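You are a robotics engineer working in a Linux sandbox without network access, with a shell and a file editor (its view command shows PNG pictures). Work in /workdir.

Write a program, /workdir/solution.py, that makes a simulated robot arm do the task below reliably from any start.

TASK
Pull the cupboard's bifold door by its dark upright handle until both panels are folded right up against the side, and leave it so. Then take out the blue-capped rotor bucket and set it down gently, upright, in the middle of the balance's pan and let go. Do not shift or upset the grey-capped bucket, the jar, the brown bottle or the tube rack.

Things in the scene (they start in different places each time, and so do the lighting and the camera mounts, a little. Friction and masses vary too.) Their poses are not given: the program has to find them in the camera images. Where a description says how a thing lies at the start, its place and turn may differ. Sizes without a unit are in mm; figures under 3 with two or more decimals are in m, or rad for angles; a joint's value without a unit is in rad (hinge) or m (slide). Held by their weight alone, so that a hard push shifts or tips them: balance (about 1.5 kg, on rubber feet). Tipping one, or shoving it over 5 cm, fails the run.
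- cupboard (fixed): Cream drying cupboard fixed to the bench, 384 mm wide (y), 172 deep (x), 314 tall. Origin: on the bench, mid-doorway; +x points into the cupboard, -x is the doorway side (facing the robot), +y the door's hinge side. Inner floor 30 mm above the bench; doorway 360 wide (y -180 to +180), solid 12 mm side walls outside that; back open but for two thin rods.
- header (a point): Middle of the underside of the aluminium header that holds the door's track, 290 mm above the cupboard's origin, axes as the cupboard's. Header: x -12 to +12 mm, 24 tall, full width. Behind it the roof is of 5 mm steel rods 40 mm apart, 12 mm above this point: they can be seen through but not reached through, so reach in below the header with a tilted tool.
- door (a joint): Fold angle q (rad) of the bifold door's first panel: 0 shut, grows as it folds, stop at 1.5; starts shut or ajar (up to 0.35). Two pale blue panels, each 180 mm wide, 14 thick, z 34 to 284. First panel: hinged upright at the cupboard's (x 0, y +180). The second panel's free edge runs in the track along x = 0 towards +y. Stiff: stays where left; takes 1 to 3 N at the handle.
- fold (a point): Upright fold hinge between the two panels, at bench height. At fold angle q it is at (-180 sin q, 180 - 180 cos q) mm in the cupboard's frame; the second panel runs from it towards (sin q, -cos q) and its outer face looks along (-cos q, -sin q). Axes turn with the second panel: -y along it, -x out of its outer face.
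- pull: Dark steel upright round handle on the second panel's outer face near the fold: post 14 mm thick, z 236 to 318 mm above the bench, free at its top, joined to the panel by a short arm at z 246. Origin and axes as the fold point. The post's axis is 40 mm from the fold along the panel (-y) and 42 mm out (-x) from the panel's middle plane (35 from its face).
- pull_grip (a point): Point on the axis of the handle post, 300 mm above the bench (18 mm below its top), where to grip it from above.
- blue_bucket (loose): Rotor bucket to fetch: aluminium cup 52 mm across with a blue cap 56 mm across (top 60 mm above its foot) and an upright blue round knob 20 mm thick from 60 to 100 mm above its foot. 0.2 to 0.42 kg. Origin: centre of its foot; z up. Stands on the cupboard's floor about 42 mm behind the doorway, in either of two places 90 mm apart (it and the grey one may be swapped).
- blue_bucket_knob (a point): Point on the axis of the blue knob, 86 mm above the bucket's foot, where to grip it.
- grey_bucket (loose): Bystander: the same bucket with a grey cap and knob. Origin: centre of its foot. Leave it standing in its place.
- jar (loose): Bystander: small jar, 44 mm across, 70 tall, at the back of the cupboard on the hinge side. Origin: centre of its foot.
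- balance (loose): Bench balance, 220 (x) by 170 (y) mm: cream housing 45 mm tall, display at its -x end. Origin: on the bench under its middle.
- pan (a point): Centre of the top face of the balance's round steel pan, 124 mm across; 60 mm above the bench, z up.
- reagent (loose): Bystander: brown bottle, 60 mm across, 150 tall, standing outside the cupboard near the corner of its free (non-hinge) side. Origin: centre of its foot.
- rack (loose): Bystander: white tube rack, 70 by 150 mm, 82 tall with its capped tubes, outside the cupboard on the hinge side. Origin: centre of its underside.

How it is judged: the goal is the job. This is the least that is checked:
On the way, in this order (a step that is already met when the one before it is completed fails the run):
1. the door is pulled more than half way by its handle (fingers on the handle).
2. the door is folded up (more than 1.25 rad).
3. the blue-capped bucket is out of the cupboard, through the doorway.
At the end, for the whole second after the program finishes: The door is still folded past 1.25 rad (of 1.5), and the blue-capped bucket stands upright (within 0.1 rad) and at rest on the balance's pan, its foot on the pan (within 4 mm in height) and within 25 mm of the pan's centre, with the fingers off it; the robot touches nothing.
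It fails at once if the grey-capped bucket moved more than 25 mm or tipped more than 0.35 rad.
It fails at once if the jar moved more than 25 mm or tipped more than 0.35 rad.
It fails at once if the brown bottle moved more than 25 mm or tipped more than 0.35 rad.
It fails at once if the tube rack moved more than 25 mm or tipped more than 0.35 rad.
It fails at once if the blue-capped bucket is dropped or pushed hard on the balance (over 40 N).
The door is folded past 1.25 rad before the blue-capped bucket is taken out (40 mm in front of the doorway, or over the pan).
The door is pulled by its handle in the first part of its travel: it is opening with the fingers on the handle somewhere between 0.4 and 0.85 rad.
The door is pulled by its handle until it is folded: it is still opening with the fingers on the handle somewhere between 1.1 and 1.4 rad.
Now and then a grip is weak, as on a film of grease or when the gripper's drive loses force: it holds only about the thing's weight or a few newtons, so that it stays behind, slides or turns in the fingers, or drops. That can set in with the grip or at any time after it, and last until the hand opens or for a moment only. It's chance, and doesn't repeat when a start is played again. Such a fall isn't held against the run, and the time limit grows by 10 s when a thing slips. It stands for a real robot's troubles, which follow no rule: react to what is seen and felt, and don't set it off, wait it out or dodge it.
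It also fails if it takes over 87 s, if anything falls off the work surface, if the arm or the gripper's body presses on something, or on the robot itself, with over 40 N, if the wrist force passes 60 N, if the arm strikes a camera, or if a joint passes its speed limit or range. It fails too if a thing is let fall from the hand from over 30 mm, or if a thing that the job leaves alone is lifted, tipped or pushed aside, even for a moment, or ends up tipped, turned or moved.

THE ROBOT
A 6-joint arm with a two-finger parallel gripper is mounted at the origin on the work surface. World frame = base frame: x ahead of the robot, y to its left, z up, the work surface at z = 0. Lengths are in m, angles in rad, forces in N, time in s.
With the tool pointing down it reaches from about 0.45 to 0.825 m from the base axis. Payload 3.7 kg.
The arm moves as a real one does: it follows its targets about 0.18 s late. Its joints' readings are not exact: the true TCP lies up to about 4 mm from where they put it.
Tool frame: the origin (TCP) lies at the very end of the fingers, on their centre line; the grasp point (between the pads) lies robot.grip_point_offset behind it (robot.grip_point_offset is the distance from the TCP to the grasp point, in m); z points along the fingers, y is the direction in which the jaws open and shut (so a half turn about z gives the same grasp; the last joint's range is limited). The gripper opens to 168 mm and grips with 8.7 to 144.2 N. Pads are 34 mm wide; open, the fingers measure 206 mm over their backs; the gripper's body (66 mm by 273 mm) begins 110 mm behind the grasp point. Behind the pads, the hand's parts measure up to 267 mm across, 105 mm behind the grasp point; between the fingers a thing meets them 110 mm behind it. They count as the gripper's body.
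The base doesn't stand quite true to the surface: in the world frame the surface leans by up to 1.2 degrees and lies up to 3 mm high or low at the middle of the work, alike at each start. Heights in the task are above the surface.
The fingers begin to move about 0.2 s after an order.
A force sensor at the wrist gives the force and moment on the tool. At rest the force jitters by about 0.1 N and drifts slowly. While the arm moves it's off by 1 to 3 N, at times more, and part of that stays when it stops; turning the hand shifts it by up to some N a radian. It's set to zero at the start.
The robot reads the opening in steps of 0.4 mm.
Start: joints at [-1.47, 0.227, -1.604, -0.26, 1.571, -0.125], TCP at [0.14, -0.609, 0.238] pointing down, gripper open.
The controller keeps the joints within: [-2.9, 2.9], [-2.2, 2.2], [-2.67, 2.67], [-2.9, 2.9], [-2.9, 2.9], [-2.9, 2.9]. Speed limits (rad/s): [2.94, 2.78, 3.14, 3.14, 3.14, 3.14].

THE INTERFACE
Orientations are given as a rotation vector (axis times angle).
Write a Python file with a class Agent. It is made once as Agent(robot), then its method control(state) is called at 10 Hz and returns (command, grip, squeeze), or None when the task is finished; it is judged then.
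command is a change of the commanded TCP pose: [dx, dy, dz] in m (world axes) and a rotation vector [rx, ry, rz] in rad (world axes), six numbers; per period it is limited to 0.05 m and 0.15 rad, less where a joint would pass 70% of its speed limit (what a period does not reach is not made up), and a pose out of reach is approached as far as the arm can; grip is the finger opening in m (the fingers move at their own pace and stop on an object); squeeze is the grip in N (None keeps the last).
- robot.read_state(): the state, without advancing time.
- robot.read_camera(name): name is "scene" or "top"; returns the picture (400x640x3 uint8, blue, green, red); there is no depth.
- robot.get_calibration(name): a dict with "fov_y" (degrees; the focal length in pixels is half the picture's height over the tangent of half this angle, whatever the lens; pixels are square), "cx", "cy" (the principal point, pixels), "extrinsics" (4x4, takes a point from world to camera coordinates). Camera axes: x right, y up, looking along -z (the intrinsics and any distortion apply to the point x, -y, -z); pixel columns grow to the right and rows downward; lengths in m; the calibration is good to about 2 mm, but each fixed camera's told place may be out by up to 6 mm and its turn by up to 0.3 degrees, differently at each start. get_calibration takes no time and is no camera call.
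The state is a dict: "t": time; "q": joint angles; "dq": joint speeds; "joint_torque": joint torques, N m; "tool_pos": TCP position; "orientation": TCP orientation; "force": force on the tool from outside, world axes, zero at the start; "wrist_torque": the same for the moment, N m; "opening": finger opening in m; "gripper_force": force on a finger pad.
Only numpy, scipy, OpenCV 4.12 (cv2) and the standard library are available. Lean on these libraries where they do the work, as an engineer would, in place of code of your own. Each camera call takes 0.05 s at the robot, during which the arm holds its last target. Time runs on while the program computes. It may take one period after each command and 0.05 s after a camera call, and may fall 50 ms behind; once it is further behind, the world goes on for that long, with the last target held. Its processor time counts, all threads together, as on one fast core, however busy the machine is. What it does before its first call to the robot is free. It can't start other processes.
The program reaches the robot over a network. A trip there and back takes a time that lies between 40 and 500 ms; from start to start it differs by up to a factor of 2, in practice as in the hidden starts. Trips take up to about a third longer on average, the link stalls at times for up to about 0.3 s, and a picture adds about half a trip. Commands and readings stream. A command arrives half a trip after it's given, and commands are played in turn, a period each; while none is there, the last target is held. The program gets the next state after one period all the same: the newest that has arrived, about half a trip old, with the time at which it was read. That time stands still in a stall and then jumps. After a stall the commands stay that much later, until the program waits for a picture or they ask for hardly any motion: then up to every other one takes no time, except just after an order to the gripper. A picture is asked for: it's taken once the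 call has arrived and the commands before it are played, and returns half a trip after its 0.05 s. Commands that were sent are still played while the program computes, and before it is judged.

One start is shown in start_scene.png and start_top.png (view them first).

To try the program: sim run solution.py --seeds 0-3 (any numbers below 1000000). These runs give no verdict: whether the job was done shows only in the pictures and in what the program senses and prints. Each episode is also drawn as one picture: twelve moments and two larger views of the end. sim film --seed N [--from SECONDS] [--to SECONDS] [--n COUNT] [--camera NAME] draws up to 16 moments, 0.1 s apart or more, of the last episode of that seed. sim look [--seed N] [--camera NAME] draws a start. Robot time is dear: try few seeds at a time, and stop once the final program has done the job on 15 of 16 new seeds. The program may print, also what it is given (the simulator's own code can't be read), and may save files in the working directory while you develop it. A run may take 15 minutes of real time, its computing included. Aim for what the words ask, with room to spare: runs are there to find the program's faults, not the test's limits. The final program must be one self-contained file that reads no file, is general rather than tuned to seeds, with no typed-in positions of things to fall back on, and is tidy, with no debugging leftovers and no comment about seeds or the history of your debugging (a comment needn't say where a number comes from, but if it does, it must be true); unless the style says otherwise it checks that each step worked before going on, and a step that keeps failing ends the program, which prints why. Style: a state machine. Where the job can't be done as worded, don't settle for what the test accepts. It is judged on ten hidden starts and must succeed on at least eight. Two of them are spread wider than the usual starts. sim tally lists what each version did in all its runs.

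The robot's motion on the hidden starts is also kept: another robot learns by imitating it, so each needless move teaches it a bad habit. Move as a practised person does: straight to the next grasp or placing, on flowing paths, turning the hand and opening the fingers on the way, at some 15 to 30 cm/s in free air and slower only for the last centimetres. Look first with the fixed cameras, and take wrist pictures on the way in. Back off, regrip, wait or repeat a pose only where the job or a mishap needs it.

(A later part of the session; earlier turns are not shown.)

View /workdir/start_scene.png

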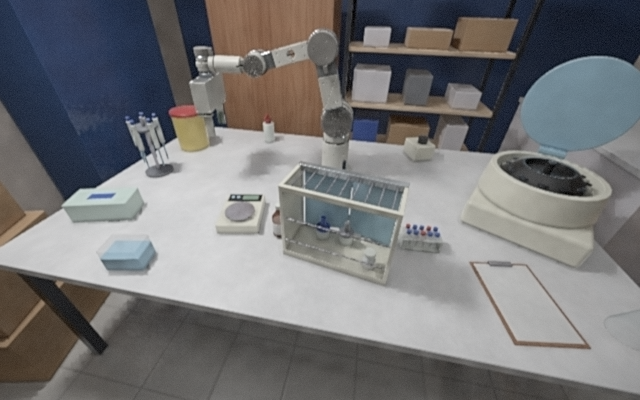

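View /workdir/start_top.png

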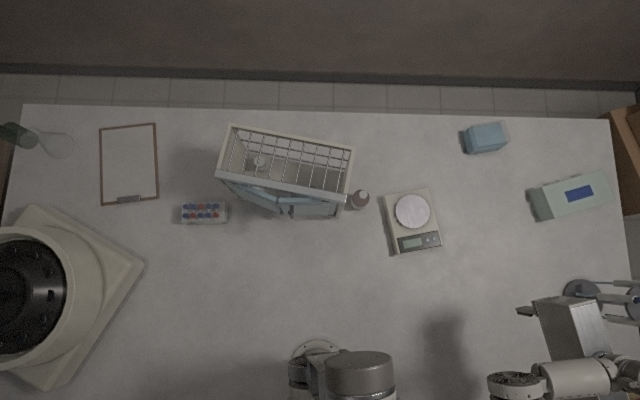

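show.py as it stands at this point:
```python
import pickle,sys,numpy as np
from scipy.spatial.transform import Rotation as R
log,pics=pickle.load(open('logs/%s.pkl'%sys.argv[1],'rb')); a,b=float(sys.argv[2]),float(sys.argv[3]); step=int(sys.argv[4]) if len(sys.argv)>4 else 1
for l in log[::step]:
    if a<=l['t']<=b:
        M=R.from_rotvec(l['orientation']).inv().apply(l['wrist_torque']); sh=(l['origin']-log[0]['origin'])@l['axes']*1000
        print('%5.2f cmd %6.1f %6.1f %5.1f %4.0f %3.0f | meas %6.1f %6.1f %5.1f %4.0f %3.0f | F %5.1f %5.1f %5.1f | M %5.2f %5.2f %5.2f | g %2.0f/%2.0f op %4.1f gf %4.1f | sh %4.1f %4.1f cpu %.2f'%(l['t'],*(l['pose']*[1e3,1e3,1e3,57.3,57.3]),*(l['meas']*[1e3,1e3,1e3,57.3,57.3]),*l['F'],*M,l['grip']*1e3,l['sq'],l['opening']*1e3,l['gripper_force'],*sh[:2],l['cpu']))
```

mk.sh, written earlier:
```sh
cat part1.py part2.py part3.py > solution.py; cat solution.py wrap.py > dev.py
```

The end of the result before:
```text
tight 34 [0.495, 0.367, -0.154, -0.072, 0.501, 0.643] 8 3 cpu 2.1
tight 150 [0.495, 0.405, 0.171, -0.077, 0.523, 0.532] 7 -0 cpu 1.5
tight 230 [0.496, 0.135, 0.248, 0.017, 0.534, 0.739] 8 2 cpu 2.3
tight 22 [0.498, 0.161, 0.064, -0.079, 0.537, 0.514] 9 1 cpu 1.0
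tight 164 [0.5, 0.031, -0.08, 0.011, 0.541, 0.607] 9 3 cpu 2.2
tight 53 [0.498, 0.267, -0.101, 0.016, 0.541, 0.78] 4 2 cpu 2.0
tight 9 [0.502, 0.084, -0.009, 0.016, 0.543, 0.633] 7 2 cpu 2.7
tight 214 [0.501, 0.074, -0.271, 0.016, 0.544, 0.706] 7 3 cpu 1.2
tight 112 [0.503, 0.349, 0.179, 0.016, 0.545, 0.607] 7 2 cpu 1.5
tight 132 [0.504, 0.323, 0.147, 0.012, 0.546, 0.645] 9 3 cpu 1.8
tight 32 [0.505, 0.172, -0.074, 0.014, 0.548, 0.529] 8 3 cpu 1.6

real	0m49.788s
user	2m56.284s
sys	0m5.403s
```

```bash
cd /workdir; sh mk.sh; for s in 8 13 22 25; do sim run dev.py --seeds $s & done | cat; wait
```

```text
seed 22: ran (21.05 s, 0.67 s of it while the program computed)
  peaks (forces smoothed over 0.04 s; joint_speed as a share of its limit): {'wrist_N': 30.88, 'joint_speed': 0.49}
  printed:
    logs/94254.pkl
      0.0 s  survey
      0.0 s  reach_handle
      5.5 s  pull_door
      7.9 s  reach_knob
     11.8 s  carry
     15.4 s  set_down
     17.8 s  inspect
    Done: the door is at 1.50 rad and the bucket 8 mm from the middle of the pan.
seed 25: ran (19.2 s, 0.8 s of it while the program computed)
  peaks (forces smoothed over 0.04 s; joint_speed as a share of its limit): {'wrist_N': 13.95, 'joint_speed': 0.48}
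  printed:
    logs/31917.pkl
      0.0 s  survey
      0.0 s  reach_handle
      5.6 s  pull_door
      8.0 s  reach_knob
     11.3 s  carry
     13.8 s  set_down
     15.9 s  inspect
    Done: the door is at 1.50 rad and the bucket 9 mm from the middle of the pan.
seed 22 drawn, picture: /workdir/pics/film_62_22.png
1 run
seed 25 drawn, picture: /workdir/pics/film_64_25.png
1 run
seed 13: ran (20.62 s, 0.98 s of it while the program computed)
  peaks (forces smoothed over 0.04 s; joint_speed as a share of its limit): {'wrist_N': 15.21, 'joint_speed': 0.49}
  printed:
    logs/22007.pkl
      0.0 s  survey
      0.0 s  reach_handle
      5.9 s  pull_door
      8.4 s  reach_knob
     11.9 s  carry
     14.8 s  set_down
     17.3 s  inspect
    Done: the door is at 1.50 rad and the bucket 8 mm from the middle of the pan.
seed 8: ran (21.79 s, 0.88 s of it while the program computed)
  peaks (forces smoothed over 0.04 s; joint_speed as a share of its limit): {'wrist_N': 19.28, 'joint_speed': 0.5}
  printed:
    logs/20028.pkl
      0.0 s  survey
      0.0 s  reach_handle
      5.7 s  pull_door
      7.9 s  reach_knob
     11.3 s  carry
     13.8 s  set_down
     16.3 s  inspect
     17.3 s  relocate_bucket
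    The bucket is neither in the fingers nor on the pan.
    Done: the door is at 1.50 rad and the bucket 3 mm from the middle of the pan.
seed 13 drawn, picture: /workdir/pics/film_61_13.png
1 run
seed 8 drawn, picture: /workdir/pics/film_63_8.png
1 run
```

View /workdir/pics/film_63_8.png

```bash
cd /workdir; cat > pk.py <<'EOF'
import pickle,sys,numpy as np
for n in sys.argv[1:]:
    log,pics=pickle.load(open('logs/%s.pkl'%n,'rb')); F=np.array([np.linalg.norm(l['F']) for l in log]); t=[l['t'] for l in log]
    print(n,'shift',((log[-1]['origin']-log[0]['origin'])@log[0]['axes']*1e3).round(1),[(round(t[i],1),log[i]['F'].round().tolist()) for i in range(1,len(F)-1) if F[i]>11 and F[i]==F[max(0,i-8):i+9].max()],'cpu',[(round(l['t'],1),round(l['cpu'],2)) for l in log if l['cpu']>.13])
EOF
python3 pk.py 94254 31917 22007 20028; python3 show.py 94254 4.9 8.6;  python3 show.py 94254 10.8 13.4; python3 show.py 94254 15.2 18.6
```

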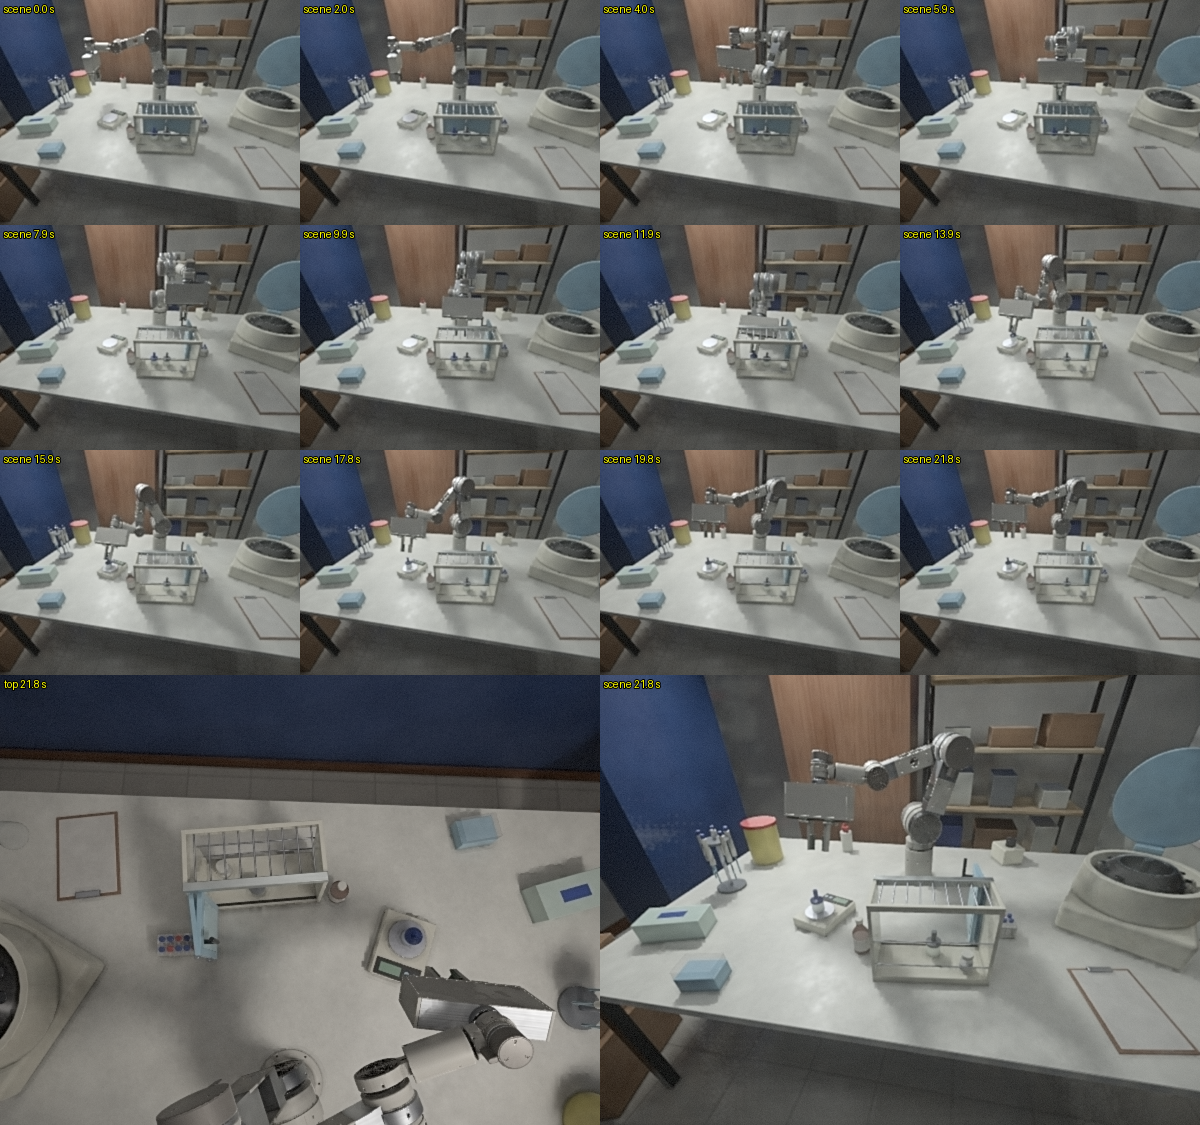

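```text
94254 shift [-0.  -2.5 -0. ] [(6.5, [21.0, 17.0, -15.0])] cpu [(0.0, 0.91), (18.9, 0.18)]
31917 shift [0.  0.6 0. ] [(5.8, [-8.0, 4.0, 13.0]), (7.5, [5.0, -2.0, 11.0]), (16.1, [-4.0, 3.0, 12.0])] cpu [(0.0, 0.84), (17.1, 0.16)]
22007 shift [-0.  -3.4 -0. ] [(5.8, [5.0, -19.0, 4.0]), (7.8, [6.0, -2.0, 13.0]), (17.5, [-4.0, 1.0, 14.0])] cpu [(0.0, 1.12), (18.5, 0.15)]
20028 shift [-0.   1.6 -0. ] [(6.2, [7.0, 0.0, 10.0]), (8.1, [-5.0, -11.0, 14.0]), (16.4, [-2.0, 1.0, 11.0])] cpu [(0.0, 1.04), (17.3, 0.15)]
 5.03 cmd  -53.6  -42.7 305.0    0   0 | meas  -54.0  -43.6 313.5   -0   0 | F   0.8  -0.3   0.4 | M -0.02  0.02  0.03 | g  0/14 op 46.0 gf  0.0 | sh  0.0  0.0 cpu 0.00
 5.12 cmd  -53.6  -42.7 305.0    0   0 | meas  -53.5  -43.5 312.9   -0   0 | F   0.4   0.0   0.5 | M -0.04 -0.01  0.02 | g  0/14 op 46.0 gf  0.0 | sh  0.0  0.0 cpu 0.00
 5.22 cmd  -53.6  -42.7 305.0    0   0 | meas  -53.2  -43.5 311.1   -0   0 | F   1.0  -0.1   0.2 | M -0.05  0.02  0.03 | g  0/14 op 46.0 gf  0.0 | sh  0.0  0.0 cpu 0.00
 5.33 cmd  -53.6  -42.7 305.0    0   0 | meas  -53.6  -43.3 308.1   -0   0 | F   0.6  -0.2  -0.6 | M -0.03  0.01  0.03 | g  0/14 op 38.5 gf  0.0 | sh  0.0  0.0 cpu 0.00
 5.42 cmd  -53.6  -42.7 305.0    0   0 | meas  -53.7  -43.3 306.5   -0   0 | F   0.7  -0.1  -0.1 | M -0.02  0.01  0.02 | g  0/14 op 25.4 gf  0.0 | sh  0.0  0.0 cpu 0.00
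 5.53 cmd  -56.3  -43.4 305.0    0   0 | meas  -53.8  -42.7 306.3    0   0 | F   0.5 -11.1   1.6 | M -2.73 -0.03 -0.07 | g  0/14 op 13.8 gf 16.3 | sh -0.0 -2.5 cpu 0.00
 5.62 cmd  -64.4  -44.3 305.0    0   0 | meas  -53.7  -42.7 306.3    0   0 | F  -0.1 -10.2   1.5 | M -2.60 -0.28 -0.07 | g  0/14 op 13.8 gf 14.1 | sh -0.0 -2.5 cpu 0.01
 5.72 cmd  -78.0  -43.8 305.0    0   0 | meas  -53.7  -42.8 306.3    0   0 | F  -0.3 -10.0   1.4 | M -2.54 -0.27 -0.05 | g  0/14 op 13.8 gf 14.0 | sh -0.0 -2.5 cpu 0.04
 5.83 cmd  -93.3  -39.7 305.0    0   0 | meas  -53.6  -42.8 306.3    0   0 | F  -0.2  -9.7   1.5 | M -2.51 -0.28 -0.05 | g  0/14 op 13.8 gf 14.0 | sh -0.0 -2.5 cpu 0.06
 5.92 cmd -107.2  -31.9 305.0    0   0 | meas  -53.6  -42.8 306.2    0   0 | F  -0.0  -9.7   3.5 | M -2.49 -0.17 -0.05 | g  0/14 op 13.8 gf 14.0 | sh -0.0 -2.5 cpu 0.07
 6.03 cmd -118.7  -20.9 305.0    0   0 | meas  -54.1  -42.9 306.2    0   0 | F   3.5  -3.6   5.3 | M -0.90  0.67 -0.05 | g  0/14 op 13.8 gf 14.0 | sh -0.0 -2.5 cpu 0.06
 6.06 cmd -127.8   -7.9 305.0    0   0 | meas  -54.9  -42.9 306.2    0   0 | F   4.1  -1.8   6.9 | M -0.43  0.83 -0.10 | g  0/14 op 13.8 gf 14.0 | sh -0.0 -2.5 cpu 0.08
 6.06 cmd -134.7    6.5 305.0    0   0 | meas  -54.9  -42.9 306.2    0   0 | F   4.1  -1.8   6.9 | M -0.43  0.83 -0.10 | g  0/14 op 13.8 gf 14.0 | sh -0.0 -2.5 cpu 0.07
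 6.32 cmd -139.5   21.6 305.0    0   0 | meas  -78.8  -40.1 306.2    0   0 | F   8.2   8.3   3.5 | M  2.51  1.97 -0.01 | g  0/14 op 13.8 gf 14.0 | sh -0.0 -2.5 cpu 0.04
 6.42 cmd -142.5   37.3 305.0    0   0 | meas  -93.9  -33.8 306.2    0   0 | F  12.7  15.0  -8.0 | M  3.89  3.52  0.09 | g  0/14 op 13.8 gf 14.0 | sh -0.0 -2.5 cpu 0.01
 6.53 cmd -143.9   53.2 305.0    0   0 | meas -106.6  -24.7 306.3    0   0 | F  20.6  17.1 -14.8 | M  4.52  5.59  0.17 | g  0/14 op 13.8 gf 14.1 | sh -0.0 -2.5 cpu 0.06
 6.62 cmd -144.1   69.1 305.0    0   0 | meas -116.5  -14.7 306.6    0   0 | F  22.0  12.1 -12.2 | M  3.44  5.92  0.12 | g  0/14 op 13.8 gf 14.0 | sh -0.0 -2.5 cpu 0.03
 6.72 cmd -143.3   84.9 305.0    0   0 | meas -125.8   -2.0 307.1    0   0 | F  23.3   8.8 -11.8 | M  2.28  6.08  0.06 | g  0/14 op 13.8 gf 14.0 | sh -0.0 -2.5 cpu 0.04
 6.81 cmd -141.9   98.2 305.0    0   0 | meas -131.5    8.9 307.2    0   0 | F  22.5   4.7 -11.4 | M  1.57  6.11  0.04 | g  0/14 op 13.8 gf 14.0 | sh -0.0 -2.5 cpu 0.02
 6.92 cmd -140.5  108.5 305.0    0   0 | meas -136.9   23.8 307.2    0   0 | F  16.0   1.0  -7.1 | M  0.31  4.06 -0.08 | g  0/14 op 13.8 gf 14.0 | sh -0.0 -2.5 cpu 0.00
 7.03 cmd -139.6  115.8 305.0    0   0 | meas -140.6   39.3 307.0    0   0 | F   5.0  -3.7   7.3 | M -0.74  0.99 -0.14 | g  0/14 op 13.8 gf 14.0 | sh -0.0 -2.5 cpu 0.00
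 7.12 cmd -139.1  119.4 305.0    0   0 | meas -142.5   54.9 306.9    0   0 | F   2.0  -3.2   8.1 | M -0.78  0.39 -0.15 | g  0/14 op 13.8 gf 14.0 | sh -0.0 -2.5 cpu 0.00
 7.22 cmd -138.8  121.8 305.0    0   0 | meas -142.8   70.7 306.9    0   0 | F  -2.6  -2.6  10.3 | M -0.72 -0.58 -0.14 | g  0/14 op 13.8 gf 14.0 | sh -0.0 -2.5 cpu 0.00
 7.33 cmd -138.8  121.8 305.0    0   0 | meas -142.2   85.6 306.9    0   0 | F  -3.4  -1.0  13.8 | M -0.58 -1.26 -0.12 | g  0/14 op 13.8 gf 14.0 | sh -0.0 -2.5 cpu 0.00
 7.42 cmd -138.8  121.8 305.0    0   0 | meas -141.1   98.3 306.8    0   0 | F  -5.3  -1.5  12.9 | M -0.41 -1.45 -0.12 | g  0/14 op 13.8 gf 14.0 | sh -0.0 -2.5 cpu 0.00
 7.53 cmd -138.8  121.8 305.0    0   0 | meas -140.0  108.2 306.7    0   0 | F  -3.0  -0.7  15.2 | M -0.40 -0.78 -0.12 | g  0/14 op 13.8 gf 14.0 | sh -0.0 -2.5 cpu 0.00
 7.61 cmd -138.8  121.8 305.0    0   0 | meas -139.3  113.9 306.6    0   0 | F  -0.7  -1.1  13.1 | M -0.43 -0.25 -0.16 | g  0/14 op 13.8 gf 14.0 | sh -0.0 -2.5 cpu 0.00
 7.72 cmd -138.8  121.8 305.0    0   0 | meas -138.7  118.8 306.6    0   0 | F   1.5  -1.1  11.7 | M -0.49  0.16 -0.16 | g 46/14 op 13.8 gf 14.0 | sh -0.0 -2.5 cpu 0.00
 7.83 cmd -138.8  121.8 305.0    0   0 | meas -138.4  120.7 306.6    0   0 | F   1.4  -1.6  11.3 | M -0.54  0.27 -0.16 | g 46/14 op 13.8 gf 14.0 | sh -0.0 -2.5 cpu 0.00
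 7.92 cmd -139.0  121.9 307.7    0   0 | meas -138.3  121.2 306.6    0   0 | F   1.4  -2.1  10.1 | M -0.61  0.29 -0.19 | g 46/14 op 13.8 gf 14.0 | sh -0.0 -2.5 cpu 0.00
 8.03 cmd -139.6  121.8 315.5    0   0 | meas -138.3  121.3 306.6    0   0 | F   1.6  -2.1   9.3 | M -0.61  0.35 -0.19 | g 46/14 op 13.8 gf 14.0 | sh -0.0 -2.5 cpu 0.00
 8.12 cmd -140.3  121.7 328.6    0   0 | meas -138.3  121.3 306.6    0   0 | F   1.2  -2.2   9.8 | M -0.60  0.23 -0.18 | g 46/14 op 13.8 gf 14.0 | sh -0.0 -2.5 cpu 0.00
 8.22 cmd -140.6  120.3 341.6    0   0 | meas -138.5  121.4 306.2    0   0 | F   0.6  -0.0   0.6 | M -0.02  0.01  0.02 | g 46/14 op 20.9 gf  0.0 | sh -0.0 -2.5 cpu 0.00
 8.32 cmd -140.3  115.0 350.8    1   0 | meas -139.4  121.3 306.3    0   0 | F   0.9  -0.3  -1.0 | M -0.04 -0.01  0.02 | g 46/14 op 35.5 gf  0.0 | sh -0.0 -2.5 cpu 0.00
 8.43 cmd -139.3  104.7 356.5    1   1 | meas -139.8  121.3 310.6    0  -0 | F  -0.3  -0.4  -1.4 | M -0.06 -0.01  0.01 | g 46/14 op 44.5 gf  0.0 | sh -0.0 -2.5 cpu 0.00
 8.53 cmd -137.2   88.6 357.8    2   1 | meas -140.0  121.3 319.8    0   0 | F   0.4  -1.0  -1.3 | M -0.07 -0.00  0.03 | g 46/14 op 46.0 gf  0.0 | sh -0.0 -2.5 cpu 0.00
10.82 cmd   21.3    7.4 125.8   20  44 | meas   -0.7  -12.5 115.7   13  29 | F   0.9  -0.1   0.4 | M -0.01 -1.32  0.01 | g 46/14 op 46.0 gf  0.0 | sh -0.0 -2.5 cpu 0.00
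10.93 cmd   29.0   10.4 123.2   20  46 | meas    3.6   -8.2 118.4   15  33 | F   0.8  -0.4  -0.3 | M -0.04 -1.43  0.02 | g 46/14 op 46.0 gf  0.0 | sh -0.0 -2.5 cpu 0.00
11.03 cmd   34.6   12.6 120.9   20  47 | meas    6.3   -4.5 121.5   17  36 | F  -0.2   0.4   0.2 | M -0.01 -1.65  0.00 | g 46/14 op 46.0 gf  0.0 | sh -0.0 -2.5 cpu 0.00
11.12 cmd   37.8   13.8 119.6   20  47 | meas   10.2   -1.5 124.0   18  39 | F   0.3  -0.2   0.7 | M -0.05 -1.81  0.00 | g  0/50 op 46.0 gf  0.0 | sh -0.0 -2.5 cpu 0.00
11.22 cmd   39.1   14.3 119.0   20  47 | meas   16.3    1.7 124.7   19  42 | F   0.6  -0.4   0.8 | M -0.05 -1.85  0.00 | g  0/50 op 46.0 gf  0.0 | sh -0.0 -2.5 cpu 0.00
11.32 cmd   39.1   14.3 119.0   20  47 | meas   23.3    5.1 123.4   20  44 | F   0.3   0.7   0.1 | M  0.02 -1.92 -0.01 | g  0/50 op 46.0 gf  0.0 | sh -0.0 -2.5 cpu 0.00
11.43 cmd   39.1   14.3 119.0   20  47 | meas   29.6    7.7 121.5   20  45 | F   1.6  -0.0  -0.1 | M -0.05 -1.97 -0.00 | g  0/50 op 46.0 gf  0.0 | sh -0.0 -2.5 cpu 0.00
11.52 cmd   39.1   14.3 119.0   20  47 | meas   34.1    9.7 120.2   20  46 | F   1.4  -0.2  -0.8 | M -0.07 -2.01  0.02 | g  0/50 op 46.0 gf  0.0 | sh -0.0 -2.5 cpu 0.00
11.62 cmd   39.1   14.3 119.0   20  47 | meas   37.3   11.8 119.9   20  47 | F   0.9  -0.0   0.0 | M -0.04 -2.01  0.03 | g  0/50 op 38.5 gf  0.0 | sh -0.0 -2.5 cpu 0.00
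11.72 cmd   39.1   14.3 119.0   20  47 | meas   38.6   12.9 120.4   20  47 | F   1.0  -0.5   0.1 | M -0.03 -2.05 -0.01 | g  0/50 op 23.9 gf  0.0 | sh -0.0 -2.5 cpu 0.00
11.82 cmd   38.8   14.1 121.8   20  47 | meas   39.0   13.3 120.5   20  47 | F   1.3  -0.5  -2.7 | M -0.03 -2.68  0.02 | g  0/50 op 19.1 gf 50.0 | sh -0.0 -2.5 cpu 0.00
11.93 cmd   35.9   11.8 127.2   20  47 | meas   39.2   13.4 120.5   20  48 | F   0.6  -0.5  -2.4 | M -0.08 -2.62 -0.01 | g  0/50 op 19.1 gf 50.0 | sh -0.0 -2.5 cpu 0.00
12.03 cmd   29.1    6.0 130.8   18  46 | meas   39.2   13.6 120.5   20  48 | F   0.5  -0.9  -1.0 | M -0.13 -2.37 -0.01 | g  0/50 op 19.1 gf 50.0 | sh -0.0 -2.5 cpu 0.00
12.12 cmd   21.2   -1.4 134.1   16  43 | meas   39.2   13.7 120.5   20  48 | F   0.5  -1.2   0.2 | M -0.17 -2.15 -0.02 | g  0/50 op 19.1 gf 50.0 | sh -0.0 -2.5 cpu 0.00
12.22 cmd   15.5   -7.4 135.6   14  40 | meas   39.0   13.7 120.8   20  48 | F   1.0  -0.6  -3.7 | M -0.08 -2.75  0.00 | g  0/50 op 19.1 gf 50.0 | sh -0.0 -2.5 cpu 0.00
12.32 cmd   11.4  -12.1 135.5   12  37 | meas   37.2   13.2 123.4   20  47 | F   1.4  -0.3  -3.7 | M  0.03 -2.68  0.01 | g  0/50 op 19.1 gf 50.0 | sh -0.0 -2.5 cpu 0.00
12.43 cmd    7.4  -15.9 134.8   10  33 | meas   33.2    9.6 127.5   19  47 | F   0.7   0.7  -1.9 | M -0.00 -2.53  0.01 | g  0/50 op 19.1 gf 50.0 | sh -0.0 -2.5 cpu 0.00
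12.52 cmd    2.7  -19.3 134.1    8  30 | meas   27.4    3.5 129.1   18  45 | F   0.2  -0.5  -2.9 | M -0.07 -2.62  0.01 | g  0/50 op 19.1 gf 50.0 | sh -0.0 -2.5 cpu 0.00
12.62 cmd   -3.3  -22.3 133.6    7  27 | meas   21.2   -3.2 130.5   15  42 | F   0.8  -0.8  -3.4 | M -0.12 -2.60  0.01 | g  0/50 op 19.1 gf 50.0 | sh -0.0 -2.5 cpu 0.00
12.71 cmd  -11.6  -24.9 133.7    6  24 | meas   16.9   -8.1 133.0   14  40 | F   0.3   0.1  -3.3 | M -0.10 -2.37 -0.00 | g  0/50 op 19.1 gf 50.0 | sh -0.0 -2.5 cpu 0.00
12.82 cmd  -22.7  -27.5 134.6    6  21 | meas   12.8  -12.7 135.5   12  36 | F   0.9  -0.3  -2.7 | M -0.06 -2.12  0.00 | g  0/50 op 19.1 gf 50.0 | sh -0.0 -2.5 cpu 0.00
12.93 cmd  -36.3  -30.7 136.4    6  19 | meas    8.3  -16.5 136.2   10  33 | F   0.9   0.2  -3.0 | M -0.05 -1.92 -0.00 | g  0/50 op 19.1 gf 50.0 | sh -0.0 -2.5 cpu 0.00
13.03 cmd  -50.7  -36.0 139.1    6  16 | meas    3.0  -19.8 135.9    8  30 | F   0.8  -0.4  -3.2 | M -0.07 -1.75  0.01 | g  0/50 op 19.1 gf 50.0 | sh -0.0 -2.5 cpu 0.00
13.12 cmd  -62.7  -45.0 142.4    7  15 | meas   -3.5  -22.4 135.3    7  27 | F   1.0  -0.1  -4.4 | M -0.06 -1.55  0.01 | g  0/50 op 19.1 gf 50.0 | sh -0.0 -2.5 cpu 0.00
13.22 cmd  -72.3  -59.6 146.4    8  14 | meas  -14.0  -25.2 134.9    6  24 | F   0.9  -0.1  -3.5 | M -0.01 -1.38  0.01 | g  0/50 op 19.1 gf 50.0 | sh -0.0 -2.5 cpu 0.00
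13.32 cmd  -80.6  -80.5 150.7    9  13 | meas  -25.6  -27.8 135.8    6  21 | F   1.4   0.7  -2.4 | M  0.01 -1.23  0.02 | g  0/50 op 19.1 gf 50.0 | sh -0.0 -2.5 cpu 0.00
15.22 cmd  -26.5 -434.3 189.1   18  44 | meas  -55.3 -374.7 185.3   17  35 | F   1.7  -0.7  -3.3 | M -0.06 -2.05  0.01 | g  0/50 op 19.1 gf 50.0 | sh -0.0 -2.5 cpu 0.00
15.32 cmd  -22.4 -443.1 186.9   18  45 | meas  -48.6 -388.8 187.3   17  37 | F   0.7   0.3  -3.5 | M -0.10 -2.17  0.02 | g  0/50 op 19.1 gf 50.0 | sh -0.0 -2.5 cpu 0.00
15.42 cmd  -19.0 -450.1 182.7   18  46 | meas  -42.9 -400.8 188.9   17  39 | F   0.8  -1.6  -2.0 | M -0.08 -2.26  0.02 | g  0/12 op 19.1 gf 50.0 | sh -0.0 -2.5 cpu 0.00
15.52 cmd  -17.0 -454.2 176.1   18  47 | meas  -37.1 -412.9 190.1   17  41 | F   0.2   0.8  -2.4 | M -0.09 -2.34  0.01 | g  0/12 op 19.1 gf 50.0 | sh -0.0 -2.5 cpu 0.00
15.62 cmd  -16.3 -455.6 169.2   18  47 | meas  -31.4 -424.7 190.2   18  43 | F   0.4  -0.9  -2.8 | M -0.10 -2.45  0.00 | g  0/12 op 19.1 gf 50.0 | sh -0.0 -2.5 cpu 0.00
15.72 cmd  -16.1 -456.1 163.4   18  47 | meas  -26.8 -434.4 189.0   18  44 | F   1.6  -0.9  -2.7 | M -0.10 -2.49  0.02 | g  0/12 op 19.4 gf 12.0 | sh -0.0 -2.5 cpu 0.00
15.82 cmd  -16.0 -456.2 158.9   19  47 | meas  -23.1 -442.2 186.6   18  45 | F   1.8  -0.3  -3.3 | M -0.13 -2.53  0.01 | g  0/12 op 19.4 gf 12.0 | sh -0.0 -2.5 cpu 0.00
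15.93 cmd  -16.0 -456.3 155.7   19  47 | meas  -20.0 -449.1 181.5   18  46 | F   0.4  -0.6  -2.0 | M -0.15 -2.61 -0.01 | g  0/12 op 19.4 gf 12.0 | sh -0.0 -2.5 cpu 0.00
16.02 cmd  -16.0 -456.3 154.2   19  47 | meas  -18.2 -452.8 175.0   18  47 | F   1.5   0.4  -3.2 | M -0.13 -2.71  0.03 | g  0/12 op 19.4 gf 12.0 | sh -0.0 -2.5 cpu 0.00
16.12 cmd  -16.0 -456.3 153.0   19  47 | meas  -17.1 -454.6 168.8   18  47 | F   0.4  -0.9  -2.8 | M -0.10 -2.71  0.02 | g  0/12 op 19.4 gf 12.0 | sh -0.0 -2.5 cpu 0.00
16.23 cmd  -16.0 -456.3 152.6   19  47 | meas  -16.5 -455.5 163.6   18  47 | F   1.2  -0.8  -3.4 | M -0.07 -2.73  0.01 | g  0/12 op 19.4 gf 12.0 | sh -0.0 -2.5 cpu 0.00
16.32 cmd  -16.0 -456.3 152.2   19  47 | meas  -16.2 -456.0 159.9   19  47 | F   1.2  -0.7  -3.0 | M -0.05 -2.72  0.02 | g  0/12 op 19.4 gf 12.0 | sh -0.0 -2.5 cpu 0.00
16.43 cmd  -16.0 -456.3 151.8   19  47 | meas  -16.1 -456.3 157.0   19  47 | F   0.5   0.3  -3.3 | M -0.03 -2.73 -0.01 | g  0/12 op 19.4 gf 12.0 | sh -0.0 -2.5 cpu 0.00
16.52 cmd  -16.0 -456.3 151.4   19  47 | meas  -16.0 -456.6 155.5   19  48 | F   0.6   0.1  -2.9 | M -0.02 -2.71  0.00 | g  0/12 op 19.4 gf 12.0 | sh -0.0 -2.5 cpu 0.00
16.62 cmd  -16.0 -456.3 151.0   19  47 | meas  -15.9 -456.7 154.6   19  48 | F   0.6   0.2  -2.6 | M -0.02 -2.71 -0.00 | g  0/12 op 19.4 gf 12.0 | sh -0.0 -2.5 cpu 0.00
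16.72 cmd  -16.0 -456.3 150.6   19  47 | meas  -15.9 -456.8 154.1   19  48 | F   0.7  -0.3  -2.3 | M -0.03 -2.70  0.01 | g  0/12 op 19.4 gf 12.0 | sh -0.0 -2.5 cpu 0.00
16.82 cmd  -16.0 -456.3 150.2   19  47 | meas  -15.9 -456.9 153.5   19  48 | F   0.7   0.3  -2.7 | M -0.03 -2.69 -0.00 | g  0/12 op 19.4 gf 12.0 | sh -0.0 -2.5 cpu 0.00
16.93 cmd  -16.0 -456.3 149.8   19  47 | meas  -15.9 -456.9 153.1   19  48 | F   0.9   0.2  -2.8 | M -0.03 -2.70 -0.01 | g  0/12 op 19.4 gf 12.0 | sh -0.0 -2.5 cpu 0.00
17.02 cmd  -16.0 -456.3 149.4   19  47 | meas  -15.9 -456.9 152.6   19  48 | F   0.5  -0.2  -2.8 | M -0.02 -2.72 -0.01 | g  0/12 op 19.4 gf 12.0 | sh -0.0 -2.5 cpu 0.00
17.12 cmd  -16.0 -456.3 149.0   19  47 | meas  -15.9 -457.0 152.2   19  48 | F   0.7  -0.2  -2.6 | M -0.04 -2.69  0.00 | g  0/12 op 19.4 gf 12.0 | sh -0.0 -2.5 cpu 0.00
17.23 cmd  -16.0 -456.3 148.6   19  47 | meas  -15.9 -457.0 151.8   19  48 | F   0.4  -0.5  -2.5 | M -0.02 -2.70  0.01 | g  0/12 op 19.4 gf 12.0 | sh -0.0 -2.5 cpu 0.00
17.32 cmd  -16.0 -456.3 148.2   19  47 | meas  -15.9 -457.1 151.4   19  48 | F   0.6  -0.2  -2.7 | M -0.03 -2.69  0.01 | g  0/12 op 19.4 gf 12.0 | sh -0.0 -2.5 cpu 0.00
17.41 cmd  -16.0 -456.3 147.8   19  47 | meas  -15.7 -457.1 151.3   19  48 | F   0.2  -0.1  -1.4 | M  0.03 -2.44  0.01 | g  0/12 op 19.4 gf 12.0 | sh -0.0 -2.5 cpu 0.00
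17.52 cmd  -16.0 -456.3 148.2   19  47 | meas  -15.5 -457.1 151.2   19  48 | F  -0.3   0.1   2.1 | M  0.13 -1.90  0.03 | g  0/12 op 19.4 gf 12.0 | sh -0.0 -2.5 cpu 0.00
17.62 cmd  -16.0 -456.3 149.2   19  47 | meas  -15.3 -457.1 151.2   19  48 | F  -1.1  -0.0   5.5 | M  0.23 -1.37  0.04 | g 46/12 op 19.4 gf 12.0 | sh -0.0 -2.5 cpu 0.00
17.73 cmd  -16.0 -456.3 149.2   19  47 | meas  -15.2 -457.2 151.2   19  48 | F  -1.4   0.2   7.8 | M  0.39 -0.94  0.05 | g 46/12 op 19.4 gf 12.0 | sh -0.0 -2.5 cpu 0.00
17.82 cmd  -16.0 -456.3 151.5   19  47 | meas  -15.0 -457.2 151.2   19  48 | F  -2.2   0.7   9.8 | M  0.52 -0.64  0.07 | g 46/12 op 19.4 gf 12.0 | sh -0.0 -2.5 cpu 0.00
17.93 cmd  -16.2 -456.4 158.4   19  47 | meas  -14.9 -457.2 151.2   19  48 | F  -2.3   0.8   9.9 | M  0.52 -0.60  0.07 | g 46/12 op 19.4 gf 12.0 | sh -0.0 -2.5 cpu 0.00
18.02 cmd  -16.3 -456.4 169.8   19  47 | meas  -15.0 -457.2 151.2   19  48 | F  -2.2   0.7   8.3 | M  0.45 -0.90  0.06 | g 46/12 op 19.4 gf 12.0 | sh -0.0 -2.5 cpu 0.00
18.12 cmd  -16.3 -456.5 185.3   19  46 | meas  -15.6 -456.9 150.2   19  48 | F   0.1  -0.2  -0.5 | M -0.03 -2.09  0.01 | g 46/12 op 25.8 gf  0.0 | sh -0.0 -2.5 cpu 0.00
18.23 cmd  -16.5 -456.1 200.2   19  44 | meas  -16.1 -456.4 150.3   19  48 | F   0.8  -0.2  -0.2 | M -0.07 -2.07  0.01 | g 46/12 op 41.1 gf  0.0 | sh -0.0 -2.5 cpu 0.00
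18.32 cmd  -16.6 -455.8 211.2   19  41 | meas  -16.7 -455.8 153.0   19  47 | F   0.7   0.9  -1.6 | M -0.02 -2.13  0.02 | g 46/12 op 45.3 gf  0.0 | sh -0.0 -2.5 cpu 0.00
18.43 cmd  -16.6 -455.7 217.6   19  39 | meas  -17.2 -456.3 160.7   19  47 | F   0.9  -0.1  -1.4 | M -0.04 -2.15 -0.03 | g 46/12 op 46.0 gf  0.0 | sh -0.0 -2.5 cpu 0.00
18.52 cmd  -16.4 -455.9 219.6   19  36 | meas  -17.3 -457.1 173.0   18  46 | F   1.8  -1.0  -0.0 | M -0.07 -2.09  0.01 | g 46/12 op 46.0 gf  0.0 | sh -0.0 -2.5 cpu 0.00
```

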